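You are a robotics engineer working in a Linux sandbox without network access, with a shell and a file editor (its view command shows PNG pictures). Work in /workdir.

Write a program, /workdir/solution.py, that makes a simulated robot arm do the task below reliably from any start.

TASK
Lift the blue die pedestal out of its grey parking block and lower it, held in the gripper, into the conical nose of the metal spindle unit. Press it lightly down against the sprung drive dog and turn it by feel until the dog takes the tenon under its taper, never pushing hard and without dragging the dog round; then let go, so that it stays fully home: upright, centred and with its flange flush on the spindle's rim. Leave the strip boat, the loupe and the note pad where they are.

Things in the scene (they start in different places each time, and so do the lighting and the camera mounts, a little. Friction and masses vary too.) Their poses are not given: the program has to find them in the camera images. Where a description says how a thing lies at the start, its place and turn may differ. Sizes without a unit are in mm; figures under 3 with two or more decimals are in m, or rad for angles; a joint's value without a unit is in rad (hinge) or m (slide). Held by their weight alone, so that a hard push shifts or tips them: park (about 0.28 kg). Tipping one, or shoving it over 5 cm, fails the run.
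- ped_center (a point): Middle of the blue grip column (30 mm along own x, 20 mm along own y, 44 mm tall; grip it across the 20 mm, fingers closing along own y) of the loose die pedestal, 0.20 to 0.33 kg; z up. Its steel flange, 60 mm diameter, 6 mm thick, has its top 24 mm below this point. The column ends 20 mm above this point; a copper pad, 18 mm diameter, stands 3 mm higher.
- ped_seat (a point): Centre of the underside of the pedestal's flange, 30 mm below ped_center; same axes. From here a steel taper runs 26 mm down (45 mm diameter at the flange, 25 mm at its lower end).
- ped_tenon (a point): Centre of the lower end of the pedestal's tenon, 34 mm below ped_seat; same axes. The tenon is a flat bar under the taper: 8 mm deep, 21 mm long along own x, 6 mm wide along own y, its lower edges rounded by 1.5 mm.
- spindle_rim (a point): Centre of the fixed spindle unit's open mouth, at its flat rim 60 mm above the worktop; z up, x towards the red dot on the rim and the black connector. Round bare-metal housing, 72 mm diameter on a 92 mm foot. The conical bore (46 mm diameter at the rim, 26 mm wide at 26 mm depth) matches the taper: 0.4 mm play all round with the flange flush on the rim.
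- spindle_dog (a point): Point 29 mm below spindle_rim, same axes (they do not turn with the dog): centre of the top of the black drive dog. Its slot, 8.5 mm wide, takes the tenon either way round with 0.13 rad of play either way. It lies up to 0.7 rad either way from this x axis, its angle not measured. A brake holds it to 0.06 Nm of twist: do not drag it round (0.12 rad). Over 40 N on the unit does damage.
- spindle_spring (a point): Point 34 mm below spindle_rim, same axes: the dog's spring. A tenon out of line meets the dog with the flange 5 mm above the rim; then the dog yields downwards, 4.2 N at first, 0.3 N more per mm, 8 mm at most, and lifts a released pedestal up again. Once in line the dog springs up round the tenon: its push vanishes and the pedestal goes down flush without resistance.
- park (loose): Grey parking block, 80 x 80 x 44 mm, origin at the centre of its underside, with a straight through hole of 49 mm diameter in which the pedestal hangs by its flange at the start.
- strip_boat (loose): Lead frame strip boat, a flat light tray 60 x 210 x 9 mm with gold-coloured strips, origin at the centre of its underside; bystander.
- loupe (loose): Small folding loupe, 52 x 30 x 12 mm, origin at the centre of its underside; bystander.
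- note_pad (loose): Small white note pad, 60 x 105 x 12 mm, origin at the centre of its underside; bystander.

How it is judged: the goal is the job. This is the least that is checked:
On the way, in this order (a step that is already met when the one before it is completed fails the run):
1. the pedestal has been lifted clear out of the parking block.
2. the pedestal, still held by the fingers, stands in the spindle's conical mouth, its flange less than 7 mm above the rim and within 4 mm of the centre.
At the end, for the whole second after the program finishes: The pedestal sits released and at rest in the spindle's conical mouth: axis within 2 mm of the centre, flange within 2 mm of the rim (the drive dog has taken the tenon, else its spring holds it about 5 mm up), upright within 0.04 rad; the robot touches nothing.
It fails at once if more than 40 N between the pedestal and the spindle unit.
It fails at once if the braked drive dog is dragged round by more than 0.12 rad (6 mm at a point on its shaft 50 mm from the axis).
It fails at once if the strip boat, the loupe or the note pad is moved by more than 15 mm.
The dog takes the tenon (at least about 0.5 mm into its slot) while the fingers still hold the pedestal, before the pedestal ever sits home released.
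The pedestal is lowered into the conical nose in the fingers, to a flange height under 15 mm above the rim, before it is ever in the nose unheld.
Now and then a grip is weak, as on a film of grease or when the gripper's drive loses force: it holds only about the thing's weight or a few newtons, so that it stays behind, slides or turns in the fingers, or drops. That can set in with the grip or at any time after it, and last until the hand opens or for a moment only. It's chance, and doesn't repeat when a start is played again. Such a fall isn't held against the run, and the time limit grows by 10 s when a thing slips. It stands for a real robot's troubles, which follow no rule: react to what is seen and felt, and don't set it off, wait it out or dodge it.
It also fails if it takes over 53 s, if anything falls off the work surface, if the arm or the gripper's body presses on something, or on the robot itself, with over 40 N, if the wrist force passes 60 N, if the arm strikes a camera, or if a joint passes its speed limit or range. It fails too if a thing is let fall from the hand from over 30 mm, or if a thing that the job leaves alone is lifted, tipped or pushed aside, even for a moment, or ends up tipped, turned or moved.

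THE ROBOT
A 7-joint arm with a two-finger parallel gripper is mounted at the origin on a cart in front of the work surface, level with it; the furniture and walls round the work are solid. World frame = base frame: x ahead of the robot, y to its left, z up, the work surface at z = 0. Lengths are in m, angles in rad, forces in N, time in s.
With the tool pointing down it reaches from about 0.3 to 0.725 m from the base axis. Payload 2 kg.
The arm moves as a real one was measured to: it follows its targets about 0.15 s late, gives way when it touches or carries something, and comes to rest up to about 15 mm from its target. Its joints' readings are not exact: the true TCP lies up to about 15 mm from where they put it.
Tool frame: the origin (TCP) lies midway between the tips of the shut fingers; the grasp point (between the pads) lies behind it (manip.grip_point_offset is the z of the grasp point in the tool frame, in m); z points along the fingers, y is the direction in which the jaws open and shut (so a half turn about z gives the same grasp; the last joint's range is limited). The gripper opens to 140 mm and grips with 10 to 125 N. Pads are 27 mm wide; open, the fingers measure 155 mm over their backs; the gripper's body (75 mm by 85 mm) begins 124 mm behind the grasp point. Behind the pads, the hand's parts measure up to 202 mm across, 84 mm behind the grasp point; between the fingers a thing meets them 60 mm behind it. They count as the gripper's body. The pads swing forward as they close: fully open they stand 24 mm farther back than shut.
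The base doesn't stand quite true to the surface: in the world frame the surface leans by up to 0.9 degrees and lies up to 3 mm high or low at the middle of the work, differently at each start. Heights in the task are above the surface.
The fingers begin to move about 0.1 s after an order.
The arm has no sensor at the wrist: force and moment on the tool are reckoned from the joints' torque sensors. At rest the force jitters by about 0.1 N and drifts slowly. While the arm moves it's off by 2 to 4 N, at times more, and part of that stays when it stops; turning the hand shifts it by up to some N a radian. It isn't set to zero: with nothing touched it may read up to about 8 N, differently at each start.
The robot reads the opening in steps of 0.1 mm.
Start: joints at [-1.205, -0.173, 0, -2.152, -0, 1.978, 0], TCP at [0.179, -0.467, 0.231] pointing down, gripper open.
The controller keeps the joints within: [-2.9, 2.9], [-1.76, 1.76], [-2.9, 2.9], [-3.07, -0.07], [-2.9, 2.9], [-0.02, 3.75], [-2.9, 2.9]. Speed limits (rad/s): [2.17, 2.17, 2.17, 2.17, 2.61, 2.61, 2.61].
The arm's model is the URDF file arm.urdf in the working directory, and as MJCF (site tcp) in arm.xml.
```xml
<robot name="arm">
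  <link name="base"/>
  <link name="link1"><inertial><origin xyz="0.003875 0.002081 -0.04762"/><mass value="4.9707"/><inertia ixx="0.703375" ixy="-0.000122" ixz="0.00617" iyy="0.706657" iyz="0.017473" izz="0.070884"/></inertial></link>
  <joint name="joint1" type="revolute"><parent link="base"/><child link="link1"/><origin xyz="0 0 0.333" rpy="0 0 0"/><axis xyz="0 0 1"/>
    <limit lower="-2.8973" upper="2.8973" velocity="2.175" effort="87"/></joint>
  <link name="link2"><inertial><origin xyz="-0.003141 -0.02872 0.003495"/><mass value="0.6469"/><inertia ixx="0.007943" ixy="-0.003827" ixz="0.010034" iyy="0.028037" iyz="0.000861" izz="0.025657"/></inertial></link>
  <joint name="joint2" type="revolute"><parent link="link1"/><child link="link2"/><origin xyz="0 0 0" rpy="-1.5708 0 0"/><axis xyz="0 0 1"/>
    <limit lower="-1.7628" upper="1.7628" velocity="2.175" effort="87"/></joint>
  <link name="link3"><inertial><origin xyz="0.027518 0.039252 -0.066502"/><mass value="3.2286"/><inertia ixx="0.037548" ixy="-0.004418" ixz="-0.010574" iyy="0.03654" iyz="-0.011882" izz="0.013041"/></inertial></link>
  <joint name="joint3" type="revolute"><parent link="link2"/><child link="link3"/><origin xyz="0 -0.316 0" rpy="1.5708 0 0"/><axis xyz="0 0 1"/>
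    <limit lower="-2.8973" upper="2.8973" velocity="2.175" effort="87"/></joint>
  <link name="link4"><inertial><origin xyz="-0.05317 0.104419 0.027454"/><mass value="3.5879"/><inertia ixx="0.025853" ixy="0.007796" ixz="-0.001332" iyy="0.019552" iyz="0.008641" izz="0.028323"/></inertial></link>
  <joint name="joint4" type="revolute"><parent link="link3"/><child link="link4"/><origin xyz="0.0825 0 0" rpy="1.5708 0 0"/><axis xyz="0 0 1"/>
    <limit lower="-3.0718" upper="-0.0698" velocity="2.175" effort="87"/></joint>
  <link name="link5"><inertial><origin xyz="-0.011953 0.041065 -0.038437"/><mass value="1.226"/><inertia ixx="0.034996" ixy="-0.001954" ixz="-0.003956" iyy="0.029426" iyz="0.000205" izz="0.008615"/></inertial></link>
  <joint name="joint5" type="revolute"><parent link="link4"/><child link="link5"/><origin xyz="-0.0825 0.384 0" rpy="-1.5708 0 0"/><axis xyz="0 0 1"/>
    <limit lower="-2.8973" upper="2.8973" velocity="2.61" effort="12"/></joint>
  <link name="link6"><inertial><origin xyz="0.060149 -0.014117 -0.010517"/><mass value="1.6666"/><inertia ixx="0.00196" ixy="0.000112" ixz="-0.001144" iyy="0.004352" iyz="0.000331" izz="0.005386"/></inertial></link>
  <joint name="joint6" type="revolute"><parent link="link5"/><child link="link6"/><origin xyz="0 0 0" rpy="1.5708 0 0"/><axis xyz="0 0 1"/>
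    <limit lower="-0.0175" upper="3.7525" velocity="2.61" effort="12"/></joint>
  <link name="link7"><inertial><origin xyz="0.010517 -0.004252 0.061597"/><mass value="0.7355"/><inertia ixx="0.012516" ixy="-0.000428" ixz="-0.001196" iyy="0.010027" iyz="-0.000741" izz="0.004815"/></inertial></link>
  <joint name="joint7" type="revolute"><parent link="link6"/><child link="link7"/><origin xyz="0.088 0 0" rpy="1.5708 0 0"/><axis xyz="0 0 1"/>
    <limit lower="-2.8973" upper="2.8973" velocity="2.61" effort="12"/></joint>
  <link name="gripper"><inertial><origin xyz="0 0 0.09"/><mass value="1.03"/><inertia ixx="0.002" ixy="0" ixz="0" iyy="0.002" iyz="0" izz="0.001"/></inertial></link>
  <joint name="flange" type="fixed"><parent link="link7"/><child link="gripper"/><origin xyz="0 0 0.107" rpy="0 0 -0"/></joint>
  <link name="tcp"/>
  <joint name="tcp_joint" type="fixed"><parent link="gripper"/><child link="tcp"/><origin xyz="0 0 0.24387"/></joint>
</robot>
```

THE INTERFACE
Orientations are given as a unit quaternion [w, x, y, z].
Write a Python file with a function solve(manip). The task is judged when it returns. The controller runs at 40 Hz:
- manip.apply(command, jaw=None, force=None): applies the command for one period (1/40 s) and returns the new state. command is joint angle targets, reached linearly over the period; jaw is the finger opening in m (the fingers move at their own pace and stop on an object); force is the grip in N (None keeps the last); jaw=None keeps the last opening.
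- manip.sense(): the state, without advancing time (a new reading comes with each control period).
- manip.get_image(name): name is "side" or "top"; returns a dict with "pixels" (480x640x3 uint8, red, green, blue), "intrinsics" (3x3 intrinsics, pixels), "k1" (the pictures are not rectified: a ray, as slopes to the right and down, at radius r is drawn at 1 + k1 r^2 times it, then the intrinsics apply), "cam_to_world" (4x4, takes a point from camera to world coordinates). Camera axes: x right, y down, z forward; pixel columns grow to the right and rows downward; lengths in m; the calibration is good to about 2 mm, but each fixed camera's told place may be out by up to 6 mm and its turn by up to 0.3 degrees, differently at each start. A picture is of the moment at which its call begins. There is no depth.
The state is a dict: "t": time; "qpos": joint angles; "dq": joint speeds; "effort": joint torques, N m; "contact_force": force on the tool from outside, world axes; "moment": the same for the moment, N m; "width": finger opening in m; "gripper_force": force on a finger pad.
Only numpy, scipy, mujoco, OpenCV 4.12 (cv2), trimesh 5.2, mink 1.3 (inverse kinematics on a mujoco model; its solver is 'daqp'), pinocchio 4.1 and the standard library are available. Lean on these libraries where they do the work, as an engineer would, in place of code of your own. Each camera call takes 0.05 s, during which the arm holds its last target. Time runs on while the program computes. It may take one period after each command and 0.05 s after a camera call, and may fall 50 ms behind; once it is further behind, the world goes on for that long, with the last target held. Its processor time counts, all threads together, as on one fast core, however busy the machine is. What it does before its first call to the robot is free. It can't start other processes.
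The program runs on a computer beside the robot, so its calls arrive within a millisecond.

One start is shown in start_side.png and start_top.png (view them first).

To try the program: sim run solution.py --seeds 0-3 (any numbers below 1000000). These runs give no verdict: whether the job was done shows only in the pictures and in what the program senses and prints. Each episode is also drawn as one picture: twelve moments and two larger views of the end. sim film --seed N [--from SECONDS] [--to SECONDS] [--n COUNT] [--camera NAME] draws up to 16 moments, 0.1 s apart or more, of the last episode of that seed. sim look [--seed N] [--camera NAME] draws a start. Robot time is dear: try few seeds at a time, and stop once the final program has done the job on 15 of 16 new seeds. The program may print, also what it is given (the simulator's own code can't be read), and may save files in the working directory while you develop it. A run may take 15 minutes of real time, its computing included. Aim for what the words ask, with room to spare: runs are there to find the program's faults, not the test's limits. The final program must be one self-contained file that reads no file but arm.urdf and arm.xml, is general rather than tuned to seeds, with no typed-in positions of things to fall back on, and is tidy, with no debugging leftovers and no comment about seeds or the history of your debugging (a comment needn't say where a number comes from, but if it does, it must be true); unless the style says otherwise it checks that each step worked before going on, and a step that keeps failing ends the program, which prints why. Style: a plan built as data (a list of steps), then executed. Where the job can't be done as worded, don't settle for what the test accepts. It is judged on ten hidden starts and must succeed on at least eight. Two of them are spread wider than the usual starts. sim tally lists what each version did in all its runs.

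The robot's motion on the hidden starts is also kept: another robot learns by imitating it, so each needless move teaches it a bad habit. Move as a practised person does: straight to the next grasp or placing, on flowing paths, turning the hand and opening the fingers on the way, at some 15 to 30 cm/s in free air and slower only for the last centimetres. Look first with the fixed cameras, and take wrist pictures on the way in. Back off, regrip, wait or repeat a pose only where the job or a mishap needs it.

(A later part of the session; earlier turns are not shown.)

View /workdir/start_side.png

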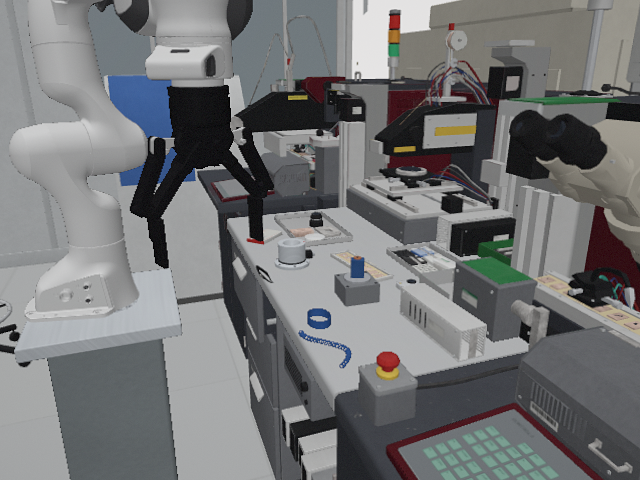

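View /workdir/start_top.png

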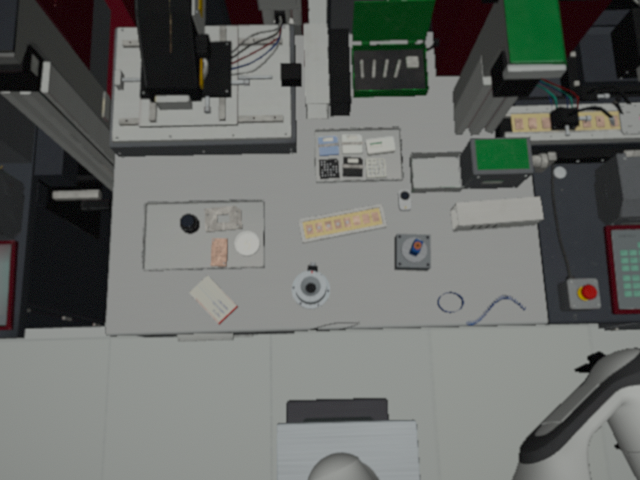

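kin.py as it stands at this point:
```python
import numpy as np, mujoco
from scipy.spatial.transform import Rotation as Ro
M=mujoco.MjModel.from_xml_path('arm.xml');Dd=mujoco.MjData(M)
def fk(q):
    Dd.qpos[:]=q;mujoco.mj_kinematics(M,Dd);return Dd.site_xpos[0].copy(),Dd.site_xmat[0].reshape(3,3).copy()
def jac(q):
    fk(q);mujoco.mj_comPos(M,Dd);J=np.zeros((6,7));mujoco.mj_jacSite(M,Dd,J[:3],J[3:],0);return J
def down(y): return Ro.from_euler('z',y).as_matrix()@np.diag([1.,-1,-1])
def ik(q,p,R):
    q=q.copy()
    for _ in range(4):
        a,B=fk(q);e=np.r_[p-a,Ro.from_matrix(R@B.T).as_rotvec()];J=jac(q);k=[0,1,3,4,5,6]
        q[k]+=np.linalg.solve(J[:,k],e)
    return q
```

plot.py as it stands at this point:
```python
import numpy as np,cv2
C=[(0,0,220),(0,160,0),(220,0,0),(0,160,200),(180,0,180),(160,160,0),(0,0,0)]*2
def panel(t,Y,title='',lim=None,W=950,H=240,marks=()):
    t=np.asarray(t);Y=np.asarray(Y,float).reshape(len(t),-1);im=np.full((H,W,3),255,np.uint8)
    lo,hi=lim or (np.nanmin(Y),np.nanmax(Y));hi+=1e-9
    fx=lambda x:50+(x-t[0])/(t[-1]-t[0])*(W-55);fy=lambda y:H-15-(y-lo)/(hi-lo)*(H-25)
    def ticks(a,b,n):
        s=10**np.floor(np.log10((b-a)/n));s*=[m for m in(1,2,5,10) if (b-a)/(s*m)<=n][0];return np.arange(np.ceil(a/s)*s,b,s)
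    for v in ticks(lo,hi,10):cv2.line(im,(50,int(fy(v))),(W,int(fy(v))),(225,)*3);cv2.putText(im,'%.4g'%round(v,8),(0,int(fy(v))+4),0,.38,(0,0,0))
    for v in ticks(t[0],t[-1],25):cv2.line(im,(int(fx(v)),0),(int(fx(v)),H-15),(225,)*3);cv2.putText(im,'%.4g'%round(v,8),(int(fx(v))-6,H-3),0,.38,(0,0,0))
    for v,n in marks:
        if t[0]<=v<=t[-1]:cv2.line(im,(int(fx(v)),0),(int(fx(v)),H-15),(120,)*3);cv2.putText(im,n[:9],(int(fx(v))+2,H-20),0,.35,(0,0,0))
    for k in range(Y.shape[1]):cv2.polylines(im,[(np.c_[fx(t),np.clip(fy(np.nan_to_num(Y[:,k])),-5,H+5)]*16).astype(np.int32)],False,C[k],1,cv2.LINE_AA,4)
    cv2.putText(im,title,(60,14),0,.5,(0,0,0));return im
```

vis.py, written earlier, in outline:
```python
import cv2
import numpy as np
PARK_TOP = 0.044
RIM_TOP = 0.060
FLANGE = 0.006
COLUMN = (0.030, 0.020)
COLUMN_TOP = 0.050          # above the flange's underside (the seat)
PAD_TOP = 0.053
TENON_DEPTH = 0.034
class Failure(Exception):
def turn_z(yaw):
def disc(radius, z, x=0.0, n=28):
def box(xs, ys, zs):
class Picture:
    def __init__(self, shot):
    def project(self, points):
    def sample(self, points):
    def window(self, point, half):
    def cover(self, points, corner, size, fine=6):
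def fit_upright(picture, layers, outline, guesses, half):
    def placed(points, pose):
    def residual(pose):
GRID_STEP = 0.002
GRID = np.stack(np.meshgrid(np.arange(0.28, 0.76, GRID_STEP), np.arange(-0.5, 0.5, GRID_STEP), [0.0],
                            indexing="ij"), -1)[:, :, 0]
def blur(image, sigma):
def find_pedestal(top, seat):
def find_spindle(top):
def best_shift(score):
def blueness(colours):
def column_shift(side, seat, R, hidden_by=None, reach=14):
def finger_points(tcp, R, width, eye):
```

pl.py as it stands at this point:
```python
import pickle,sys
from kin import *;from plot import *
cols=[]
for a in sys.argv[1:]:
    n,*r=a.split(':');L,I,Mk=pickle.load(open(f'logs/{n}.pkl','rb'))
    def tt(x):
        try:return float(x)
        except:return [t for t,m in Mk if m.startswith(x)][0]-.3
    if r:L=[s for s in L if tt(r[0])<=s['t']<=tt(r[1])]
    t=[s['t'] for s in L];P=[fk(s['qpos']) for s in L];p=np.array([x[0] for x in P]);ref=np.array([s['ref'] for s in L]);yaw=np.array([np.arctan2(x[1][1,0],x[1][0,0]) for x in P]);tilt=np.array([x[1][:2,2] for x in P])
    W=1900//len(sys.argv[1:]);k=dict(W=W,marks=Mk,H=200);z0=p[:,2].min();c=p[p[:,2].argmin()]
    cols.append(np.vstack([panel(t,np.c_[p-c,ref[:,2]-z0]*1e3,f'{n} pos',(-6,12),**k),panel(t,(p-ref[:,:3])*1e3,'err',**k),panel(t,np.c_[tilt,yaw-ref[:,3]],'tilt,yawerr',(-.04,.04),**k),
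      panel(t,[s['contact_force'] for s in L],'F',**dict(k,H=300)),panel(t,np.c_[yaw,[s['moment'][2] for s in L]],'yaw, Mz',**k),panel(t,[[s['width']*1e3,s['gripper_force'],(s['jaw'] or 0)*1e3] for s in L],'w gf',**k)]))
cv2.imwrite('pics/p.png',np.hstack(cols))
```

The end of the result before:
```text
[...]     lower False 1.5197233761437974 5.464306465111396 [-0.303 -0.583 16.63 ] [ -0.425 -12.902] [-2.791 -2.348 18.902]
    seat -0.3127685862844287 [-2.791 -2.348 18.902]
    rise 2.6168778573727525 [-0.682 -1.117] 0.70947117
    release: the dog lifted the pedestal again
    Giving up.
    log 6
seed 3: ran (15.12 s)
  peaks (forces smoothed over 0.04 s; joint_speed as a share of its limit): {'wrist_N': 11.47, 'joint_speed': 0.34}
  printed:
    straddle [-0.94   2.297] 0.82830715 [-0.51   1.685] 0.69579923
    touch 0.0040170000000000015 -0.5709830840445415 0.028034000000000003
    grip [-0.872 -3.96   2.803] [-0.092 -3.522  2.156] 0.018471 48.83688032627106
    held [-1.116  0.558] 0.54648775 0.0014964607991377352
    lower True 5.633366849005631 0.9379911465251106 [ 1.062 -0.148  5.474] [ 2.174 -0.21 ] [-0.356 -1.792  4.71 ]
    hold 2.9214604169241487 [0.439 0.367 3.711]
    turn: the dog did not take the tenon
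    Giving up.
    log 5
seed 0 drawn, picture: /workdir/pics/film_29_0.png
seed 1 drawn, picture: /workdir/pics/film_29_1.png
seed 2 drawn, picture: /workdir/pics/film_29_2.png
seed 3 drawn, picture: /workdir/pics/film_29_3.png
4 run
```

```bash
cd /workdir; sed -i 's/^    W=1900/    W=1900/' pl.py; python3 pl.py 4:grip:7.2 6:grip:7.2; cp pics/p.png pics/p2.png; python3 pl.py 5:lower:16 7:lower:16; python3 - <<'E'
import pickle,numpy as np
np.set_printoptions(precision=2,suppress=True,linewidth=200)
for n in (4,6,7):
    L=pickle.load(open(f'logs/{n}.pkl','rb'))[0]
    print(n);print(np.array([[s['width']*1e3,s['gripper_force'],*s['contact_force'],*s['moment']] for s in L if .019<s['width']<.056 and 3<s['t']<8])[:24])
E
```

View /workdir/pics/p.png

```text
4
[[55.54  0.   -4.48 -2.07 -4.25 -0.66  0.65  0.27]
 [54.23  0.   -4.44 -1.92 -4.4  -0.65  0.66  0.24]
 [53.06  0.   -4.36 -1.84 -4.44 -0.63  0.62  0.22]
 [51.75  0.   -4.31 -1.73 -4.52 -0.63  0.62  0.24]
 [50.57  0.   -4.6  -1.98 -4.69 -0.66  0.66  0.23]
 [49.26  0.   -4.68 -1.87 -4.43 -0.67  0.67  0.25]
 [48.08  0.   -4.74 -1.91 -4.42 -0.64  0.68  0.24]
 [46.77  0.   -4.58 -2.01 -4.19 -0.65  0.64  0.25]
 [45.46  0.   -4.36 -2.18 -4.17 -0.68  0.65  0.24]
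 [44.28  0.   -4.54 -2.09 -4.22 -0.65  0.66  0.25]
 [42.97  0.   -4.71 -2.14 -4.28 -0.67  0.67  0.24]
 [41.79  0.   -4.73 -2.16 -4.15 -0.69  0.67  0.26]
 [40.48  0.   -4.84 -2.25 -4.   -0.69  0.7   0.26]
 [39.3   0.   -4.91 -2.28 -4.15 -0.7   0.7   0.26]
 [37.99  0.   -4.78 -2.21 -3.93 -0.69  0.7   0.25]
 [36.81  0.   -4.92 -2.59 -4.02 -0.71  0.7   0.25]
 [35.5   0.23 -4.84 -2.59 -3.95 -0.81  0.68  0.26]
 [34.32  0.17 -3.74 -1.42 -4.09 -0.55  0.56  0.17]
 [33.01  0.22 -3.67 -1.18 -5.08 -0.56  0.5   0.17]
 [31.83  0.23 -4.06 -1.01 -3.81 -0.52  0.62  0.18]
 [30.52  1.01 -3.63 -2.33 -1.97 -1.06  0.44  0.22]
 [29.34  0.3  -3.01 -1.5  -3.4  -0.56  0.34  0.18]
 [28.03  0.93 -3.09 -3.54 -1.65 -1.09  0.3   0.2 ]
 [26.86  0.59 -3.27 -3.58 -2.04 -0.96  0.4   0.18]]
6
[[55.54  0.   -0.2  -0.51 -1.08 -0.01 -0.03 -0.05]
 [54.23  0.   -0.13 -0.47 -1.26 -0.01 -0.02 -0.03]
 [53.06  0.   -0.01 -0.48 -1.28 -0.   -0.02  0.01]
 [51.75  0.   -0.1  -0.81 -1.47  0.02 -0.01 -0.02]
 [50.57  0.    0.07 -0.87 -1.18 -0.01 -0.01 -0.02]
 [49.26  0.    0.27 -0.75 -1.24 -0.01 -0.   -0.01]
 [48.08  0.    0.29 -0.88 -1.22 -0.01 -0.02  0.01]
 [46.77  0.    0.01 -0.88 -1.05 -0.01 -0.01 -0.  ]
 [45.46  0.   -0.01 -0.84 -1.21 -0.02 -0.01 -0.03]
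 [44.28  0.   -0.01 -0.91 -0.98 -0.02 -0.02 -0.02]
 [42.97  0.   -0.27 -0.68 -0.93 -0.02 -0.04 -0.03]
 [41.79  0.   -0.02 -0.54 -0.93 -0.05 -0.01 -0.02]
 [40.48  0.   -0.11 -0.59 -0.96 -0.04 -0.04 -0.01]
 [39.3   0.    0.03 -0.61 -0.8  -0.06 -0.02 -0.02]
 [37.99  0.    0.18 -0.76 -0.82 -0.04 -0.02 -0.01]
 [36.81  0.    0.29 -0.61 -0.85 -0.06 -0.02 -0.02]
 [35.5   0.    0.32 -0.49 -0.76 -0.05 -0.02  0.03]
 [34.32  0.    0.42 -0.45 -0.65 -0.06 -0.01  0.01]
 [33.01  0.07  0.67 -0.36 -0.65 -0.08 -0.01  0.03]
 [31.83  0.   -0.79  0.65 -0.44  0.22  0.11 -0.05]
 [30.52  0.05  1.08  2.   -0.78  0.05 -0.16  0.  ]
 [29.21  0.09  0.75  1.86 -0.93  0.13  0.06  0.03]
 [28.03  0.06  0.03  2.55 -1.59  0.09 -0.06 -0.01]
 [26.72  0.08 -0.25  1.71 -0.93  0.07 -0.09 -0.07]]
7
[[55.54  0.    1.06  1.78 -3.19  0.09  0.18  0.19]
 [54.23  0.    1.15  2.08 -3.16  0.08  0.18  0.2 ]
 [53.06  0.    1.1   2.06 -3.08  0.1   0.17  0.19]
 [51.75  0.    1.11  1.71 -3.1   0.08  0.17  0.18]
 [50.57  0.    1.14  1.86 -3.27  0.09  0.18  0.19]
 [49.26  0.    1.    1.82 -3.24  0.1   0.18  0.18]
 [48.08  0.    1.03  1.83 -3.12  0.07  0.16  0.17]
 [46.77  0.11  0.89  2.09 -2.33  0.21  0.04  0.11]
 [45.46  0.08  0.22  2.24 -2.82  0.24  0.24  0.14]
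 [44.28  0.05 -0.78  2.57 -3.27  0.31  0.34  0.09]
 [43.1   0.7  -0.21  0.63 -2.22 -0.29  0.42  0.12]
 [41.79  0.07  0.4   1.31 -3.02  0.22  0.17  0.08]
 [40.48  0.47 -0.28 -0.46 -2.41 -0.15  0.28  0.01]
 [39.3   0.31  0.25 -0.43 -2.82 -0.03  0.24 -0.02]
 [37.99  0.28  0.1  -0.68 -2.09 -0.03  0.2  -0.03]
 [36.81  0.32  1.67 -0.59 -1.77 -0.05  0.1  -0.01]
 [35.5   0.13  1.3   1.34 -3.67  0.26  0.16  0.02]
 [34.32  0.06  1.8   3.01 -2.51  0.3   0.01  0.13]
 [33.01  0.    3.    2.03 -1.19  0.2  -0.08  0.14]
 [31.7   0.    0.64  0.64 -0.03  0.03 -0.07 -0.01]
 [30.52  0.    1.43 -0.45 -0.55 -0.04 -0.05 -0.  ]
 [29.21  0.    0.93 -0.18 -0.94 -0.04  0.    0.02]
 [28.03  0.    1.44  1.26 -0.63 -0.03 -0.04  0.18]
 [26.72  0.    0.8   0.32 -1.48 -0.03  0.05  0.08]]
```

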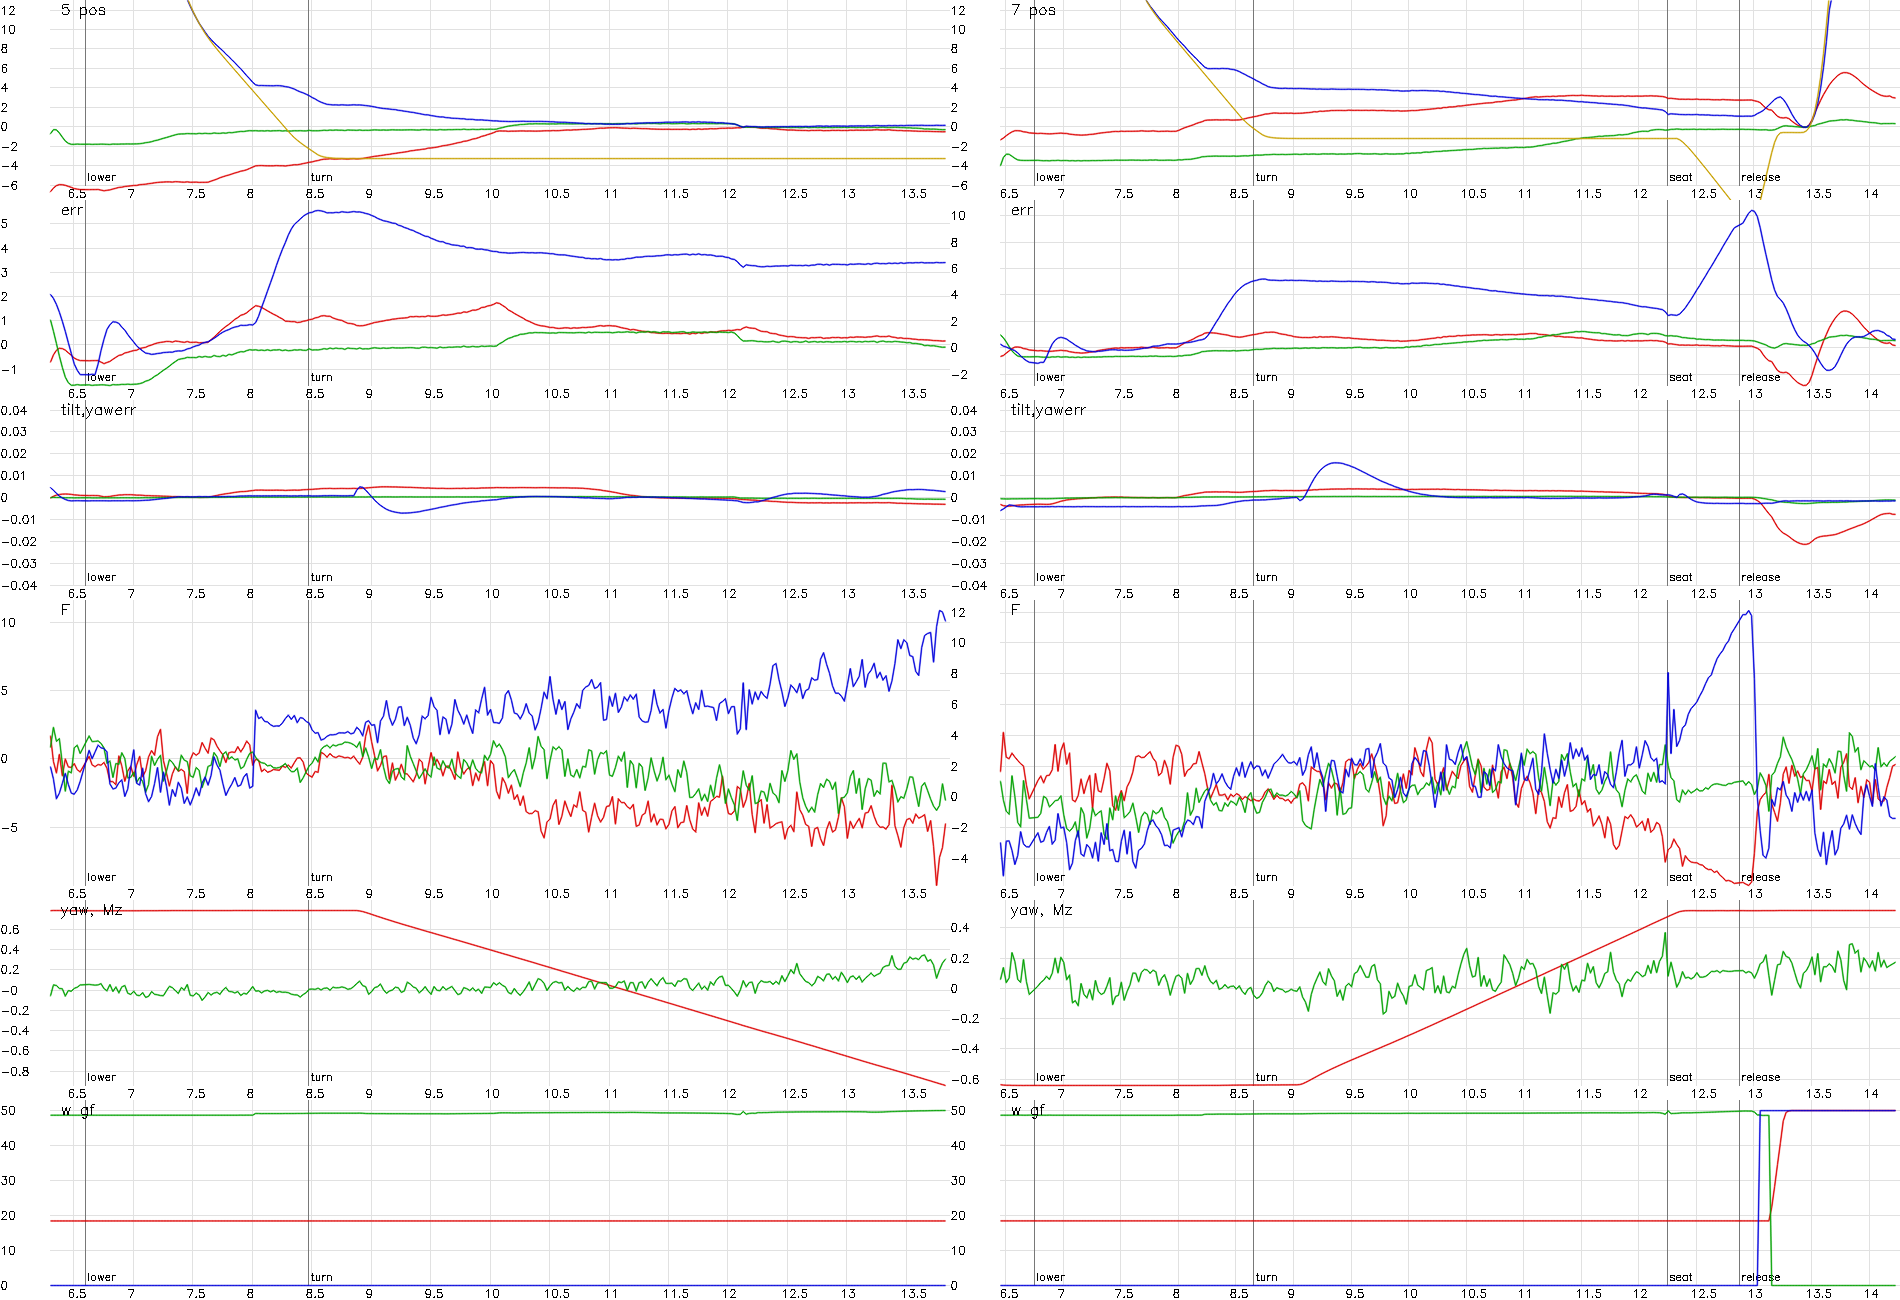

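```bash
cd /workdir; python3 - <<'E'
import pickle,numpy as np,cv2
from kin import *;from plot import *
cols=[]
for n in (4,5,6,7):
    L=pickle.load(open(f'logs/{n}.pkl','rb'))[0]
    L=[s for s in L if .019<s['width']<.066 and 3<s['t']<8];t=[s['t'] for s in L]
    q=np.array([s['qpos'] for s in L]);
    cols.append(np.vstack([panel(t,(q-q[5])*1e3,str(n),(-.3,.3),W=470),panel(t,[s['dq'] for s in L],'dq',(-.02,.02),W=470),panel(t,[s['gripper_force'] for s in L],'gf',(0,1.5),W=470),panel(t,np.array([s['effort'] for s in L])-L[5]['effort'],'eff',(-1.5,1.5),W=470),panel(t,np.array([s['contact_force'] for s in L])-L[5]['contact_force'],'F',(-3,3),W=470)]))
cv2.imwrite('pics/p.png',np.hstack(cols))
from vis import Picture
row=[]
for c in range(2):
    L,I,P=pickle.load(open(f'e1_{c}.pkl','rb'));r=[]
    for s,tp,_ in I[1:5]:
        tp=Picture(tp);p,R=fk(s['qpos']);cn,w=tp.window(p-R[:,2]*.41,45);w=cv2.resize(w,None,fx=5,fy=5,interpolation=cv2.INTER_CUBIC).clip(0,255).astype(np.uint8)
        for h in (.35,.38,.41,.44):cv2.circle(w,tuple(((tp.project(p-R[:,2]*h)-cn+.5)*5).astype(int)),2,(255,0,0),-1)
        r.append(w)
    row.append(np.hstack(r))
cv2.imwrite('pics/z.png',np.vstack(row)[...,::-1])
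E
```

View /workdir/pics/p.png

View /workdir/pics/z.png

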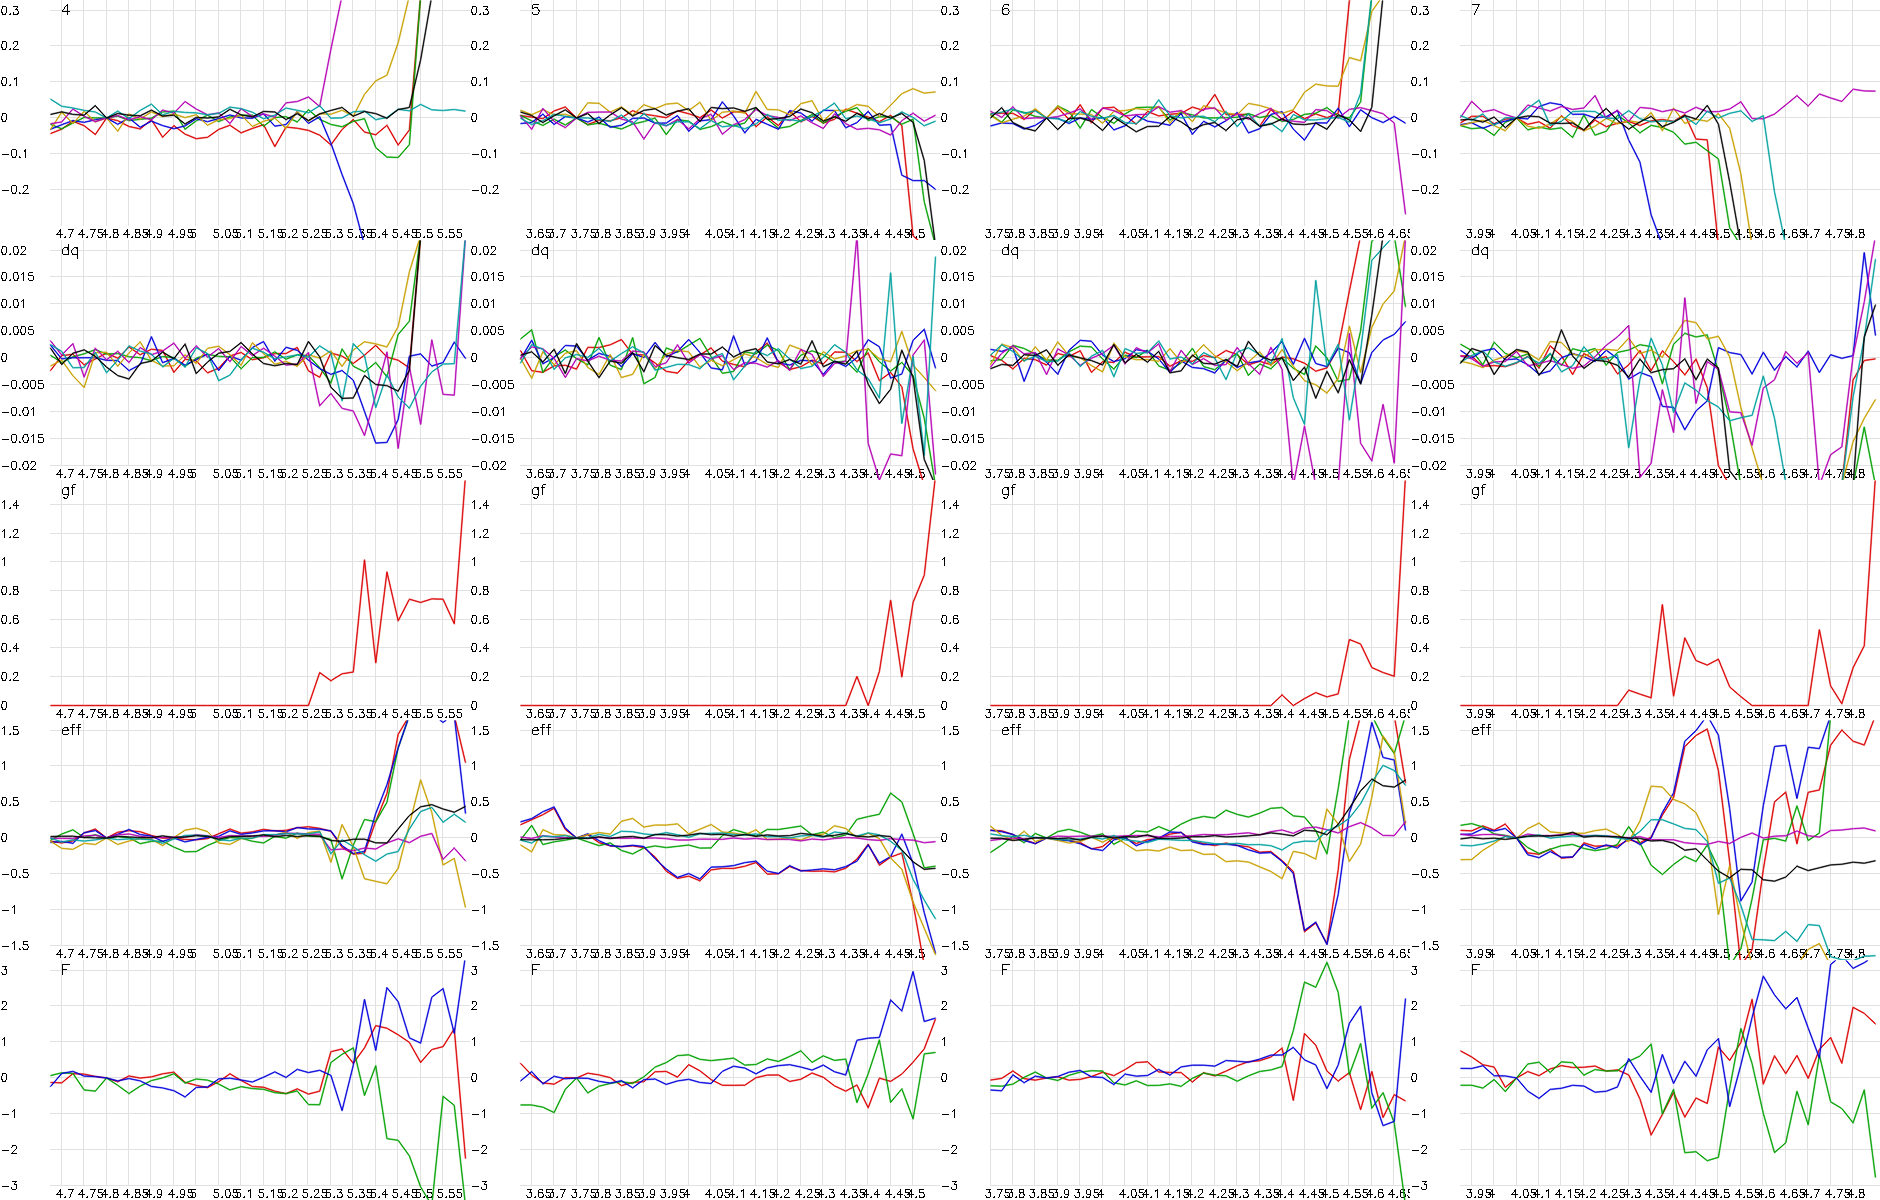

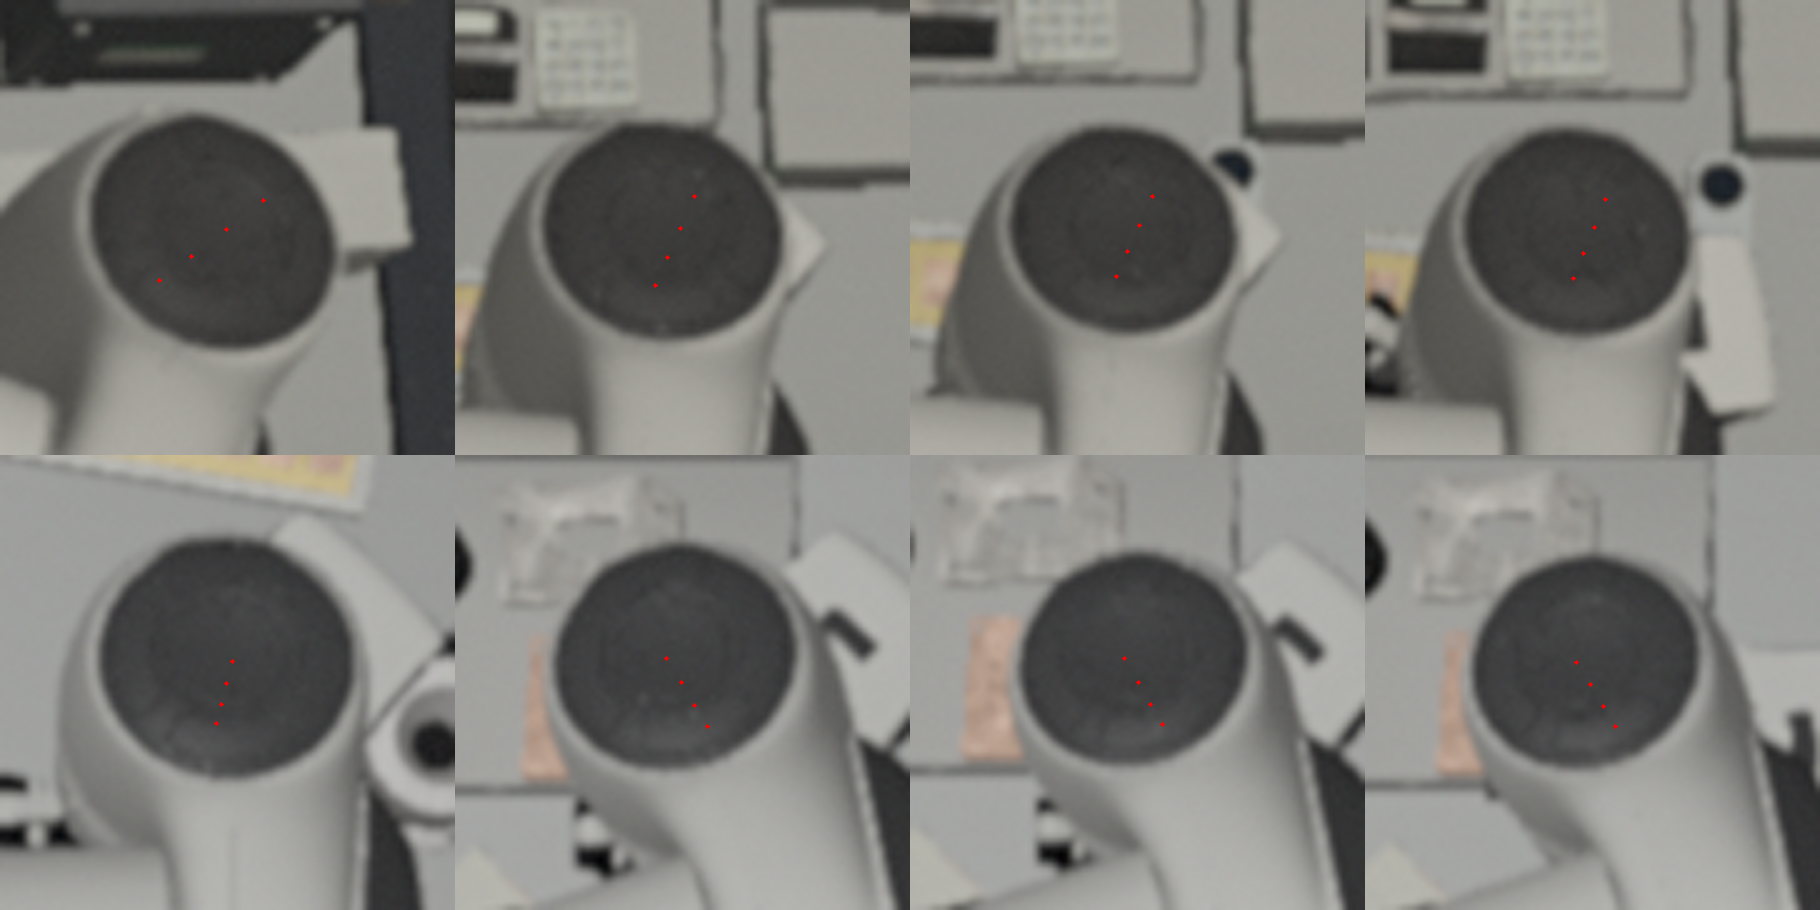

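```bash
cd /workdir; cat > e3.py <<'E'
exec(open('solution.py').read())
import pickle,os
def solve(manip):
    a=Arm(manip);I=[];a.jaw=.07
    for x,y,z,T in((.44,-.2,.14,2),(.62,-.15,.14,1),(.52,0,.25,1),(.62,.12,.14,1),(.44,.2,.14,1),(.44,0,.14,1)):
        a.add(T,x=x,y=y,z=z,yaw=0);a.finish();a.wait(.15);I.append((manip.sense(),manip.get_image('top'),manip.get_image('side')))
    pickle.dump(I,open('cap/%d.pkl'%len(os.listdir('cap')),'wb'))
E
mkdir -p cap; sim run e3.py --seeds 2-5 | grep -v drawn
cat > cal.py <<'E'
from vis import *;from kin import *
import pickle,glob
from scipy.optimize import least_squares
np.set_printoptions(precision=4,suppress=True)
sets=[pickle.load(open(f,'rb')) for f in sorted(glob.glob('cap/*'))]+[pickle.load(open(f'e1_{c}.pkl','rb'))[1][1:4] for c in (0,1)]
E=[]
for k,I in enumerate(sets):
  for s,tp,_ in I:
    tp=Picture(tp);fk(s['qpos']);b=Dd.body('link6');P,R=b.xpos.copy(),b.xmat.reshape(3,3).copy()
    c=P+R@[.088,.07,0];cn,w=tp.window(c,50);g=w.mean(-1);m=(g<g[45:55,45:55].mean()+25).astype(np.uint8)
    dt=cv2.distanceTransform(m,cv2.DIST_L2,5);dt[:35]=dt[65:]=0;dt[:,:35]=dt[:,65:]=0;v,u=np.unravel_index(dt.argmax(),dt.shape)
    a=np.linspace(0,6.283,60,endpoint=False)[:,None];r=np.arange(17,31,.1)[None]
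    pr=cv2.remap(g,(u+r*np.cos(a)).astype(np.float32),(v+r*np.sin(a)).astype(np.float32),cv2.INTER_CUBIC);d=cv2.GaussianBlur(np.gradient(pr,axis=1),(11,1),3)
    i=d.argmax(1);ok=d.max(1)>1.2;rr=r[0,i];E.append((k,tp,P,R,(np.c_[u+rr*np.cos(a[:,0]),v+rr*np.sin(a[:,0])]+cn)[ok]))
def res(p):
    o=[]
    for k,tp,P,R,uv in E:
        a=np.linspace(0,6.283,720)[:,None];pts=np.array([p[0],p[1],p[5]])+p[3]*np.cos(a)*[np.cos(p[2]),-np.sin(p[2]),0]+p[4]*np.sin(a)*[0,0,1]
        q=tp.project(P+pts@R.T+p[6+3*k:9+3*k]);c=q.mean(0);an=np.arctan2(*(q-c).T)
        o.append(np.linalg.norm(uv-c,axis=1)-np.interp(np.arctan2(*(uv-c).T),an,np.linalg.norm(q-c,axis=1),period=2*np.pi))
    return np.r_[np.concatenate(o),p[6:]/.007,p[5]/.0001]
r=least_squares(res,np.r_[.088,.07,.3,.036,.036,0,np.zeros(3*len(sets))],loss='soft_l1',f_scale=.5,x_scale=.01);print(r.x[:6],r.x[6:].reshape(-1,3),np.median(np.abs(r.fun)))
E
python3 cal.py
```

```text
seed 2: ran (9.82 s)
  peaks (forces smoothed over 0.04 s; joint_speed as a share of its limit): {'wrist_N': 3.01, 'joint_speed': 0.49}
seed 3: ran (9.82 s)
  peaks (forces smoothed over 0.04 s; joint_speed as a share of its limit): {'wrist_N': 3.0, 'joint_speed': 0.49}
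seed 4: ran (9.82 s)
  peaks (forces smoothed over 0.04 s; joint_speed as a share of its limit): {'wrist_N': 3.0, 'joint_speed': 0.49}
seed 5: ran (9.82 s)
  peaks (forces smoothed over 0.04 s; joint_speed as a share of its limit): {'wrist_N': 2.99, 'joint_speed': 0.49}
4 run
[0.0901 0.0615 0.278  0.0361 0.0335 0.0002] [[ 0.0006 -0.0024  0.0055]
 [-0.0005  0.0005  0.0006]
 [-0.0037  0.0035 -0.0022]
 [ 0.0034  0.0007  0.0068]
 [-0.0032  0.0055 -0.    ]
 [ 0.004   0.0005  0.0049]] 0.3213148074406096
```

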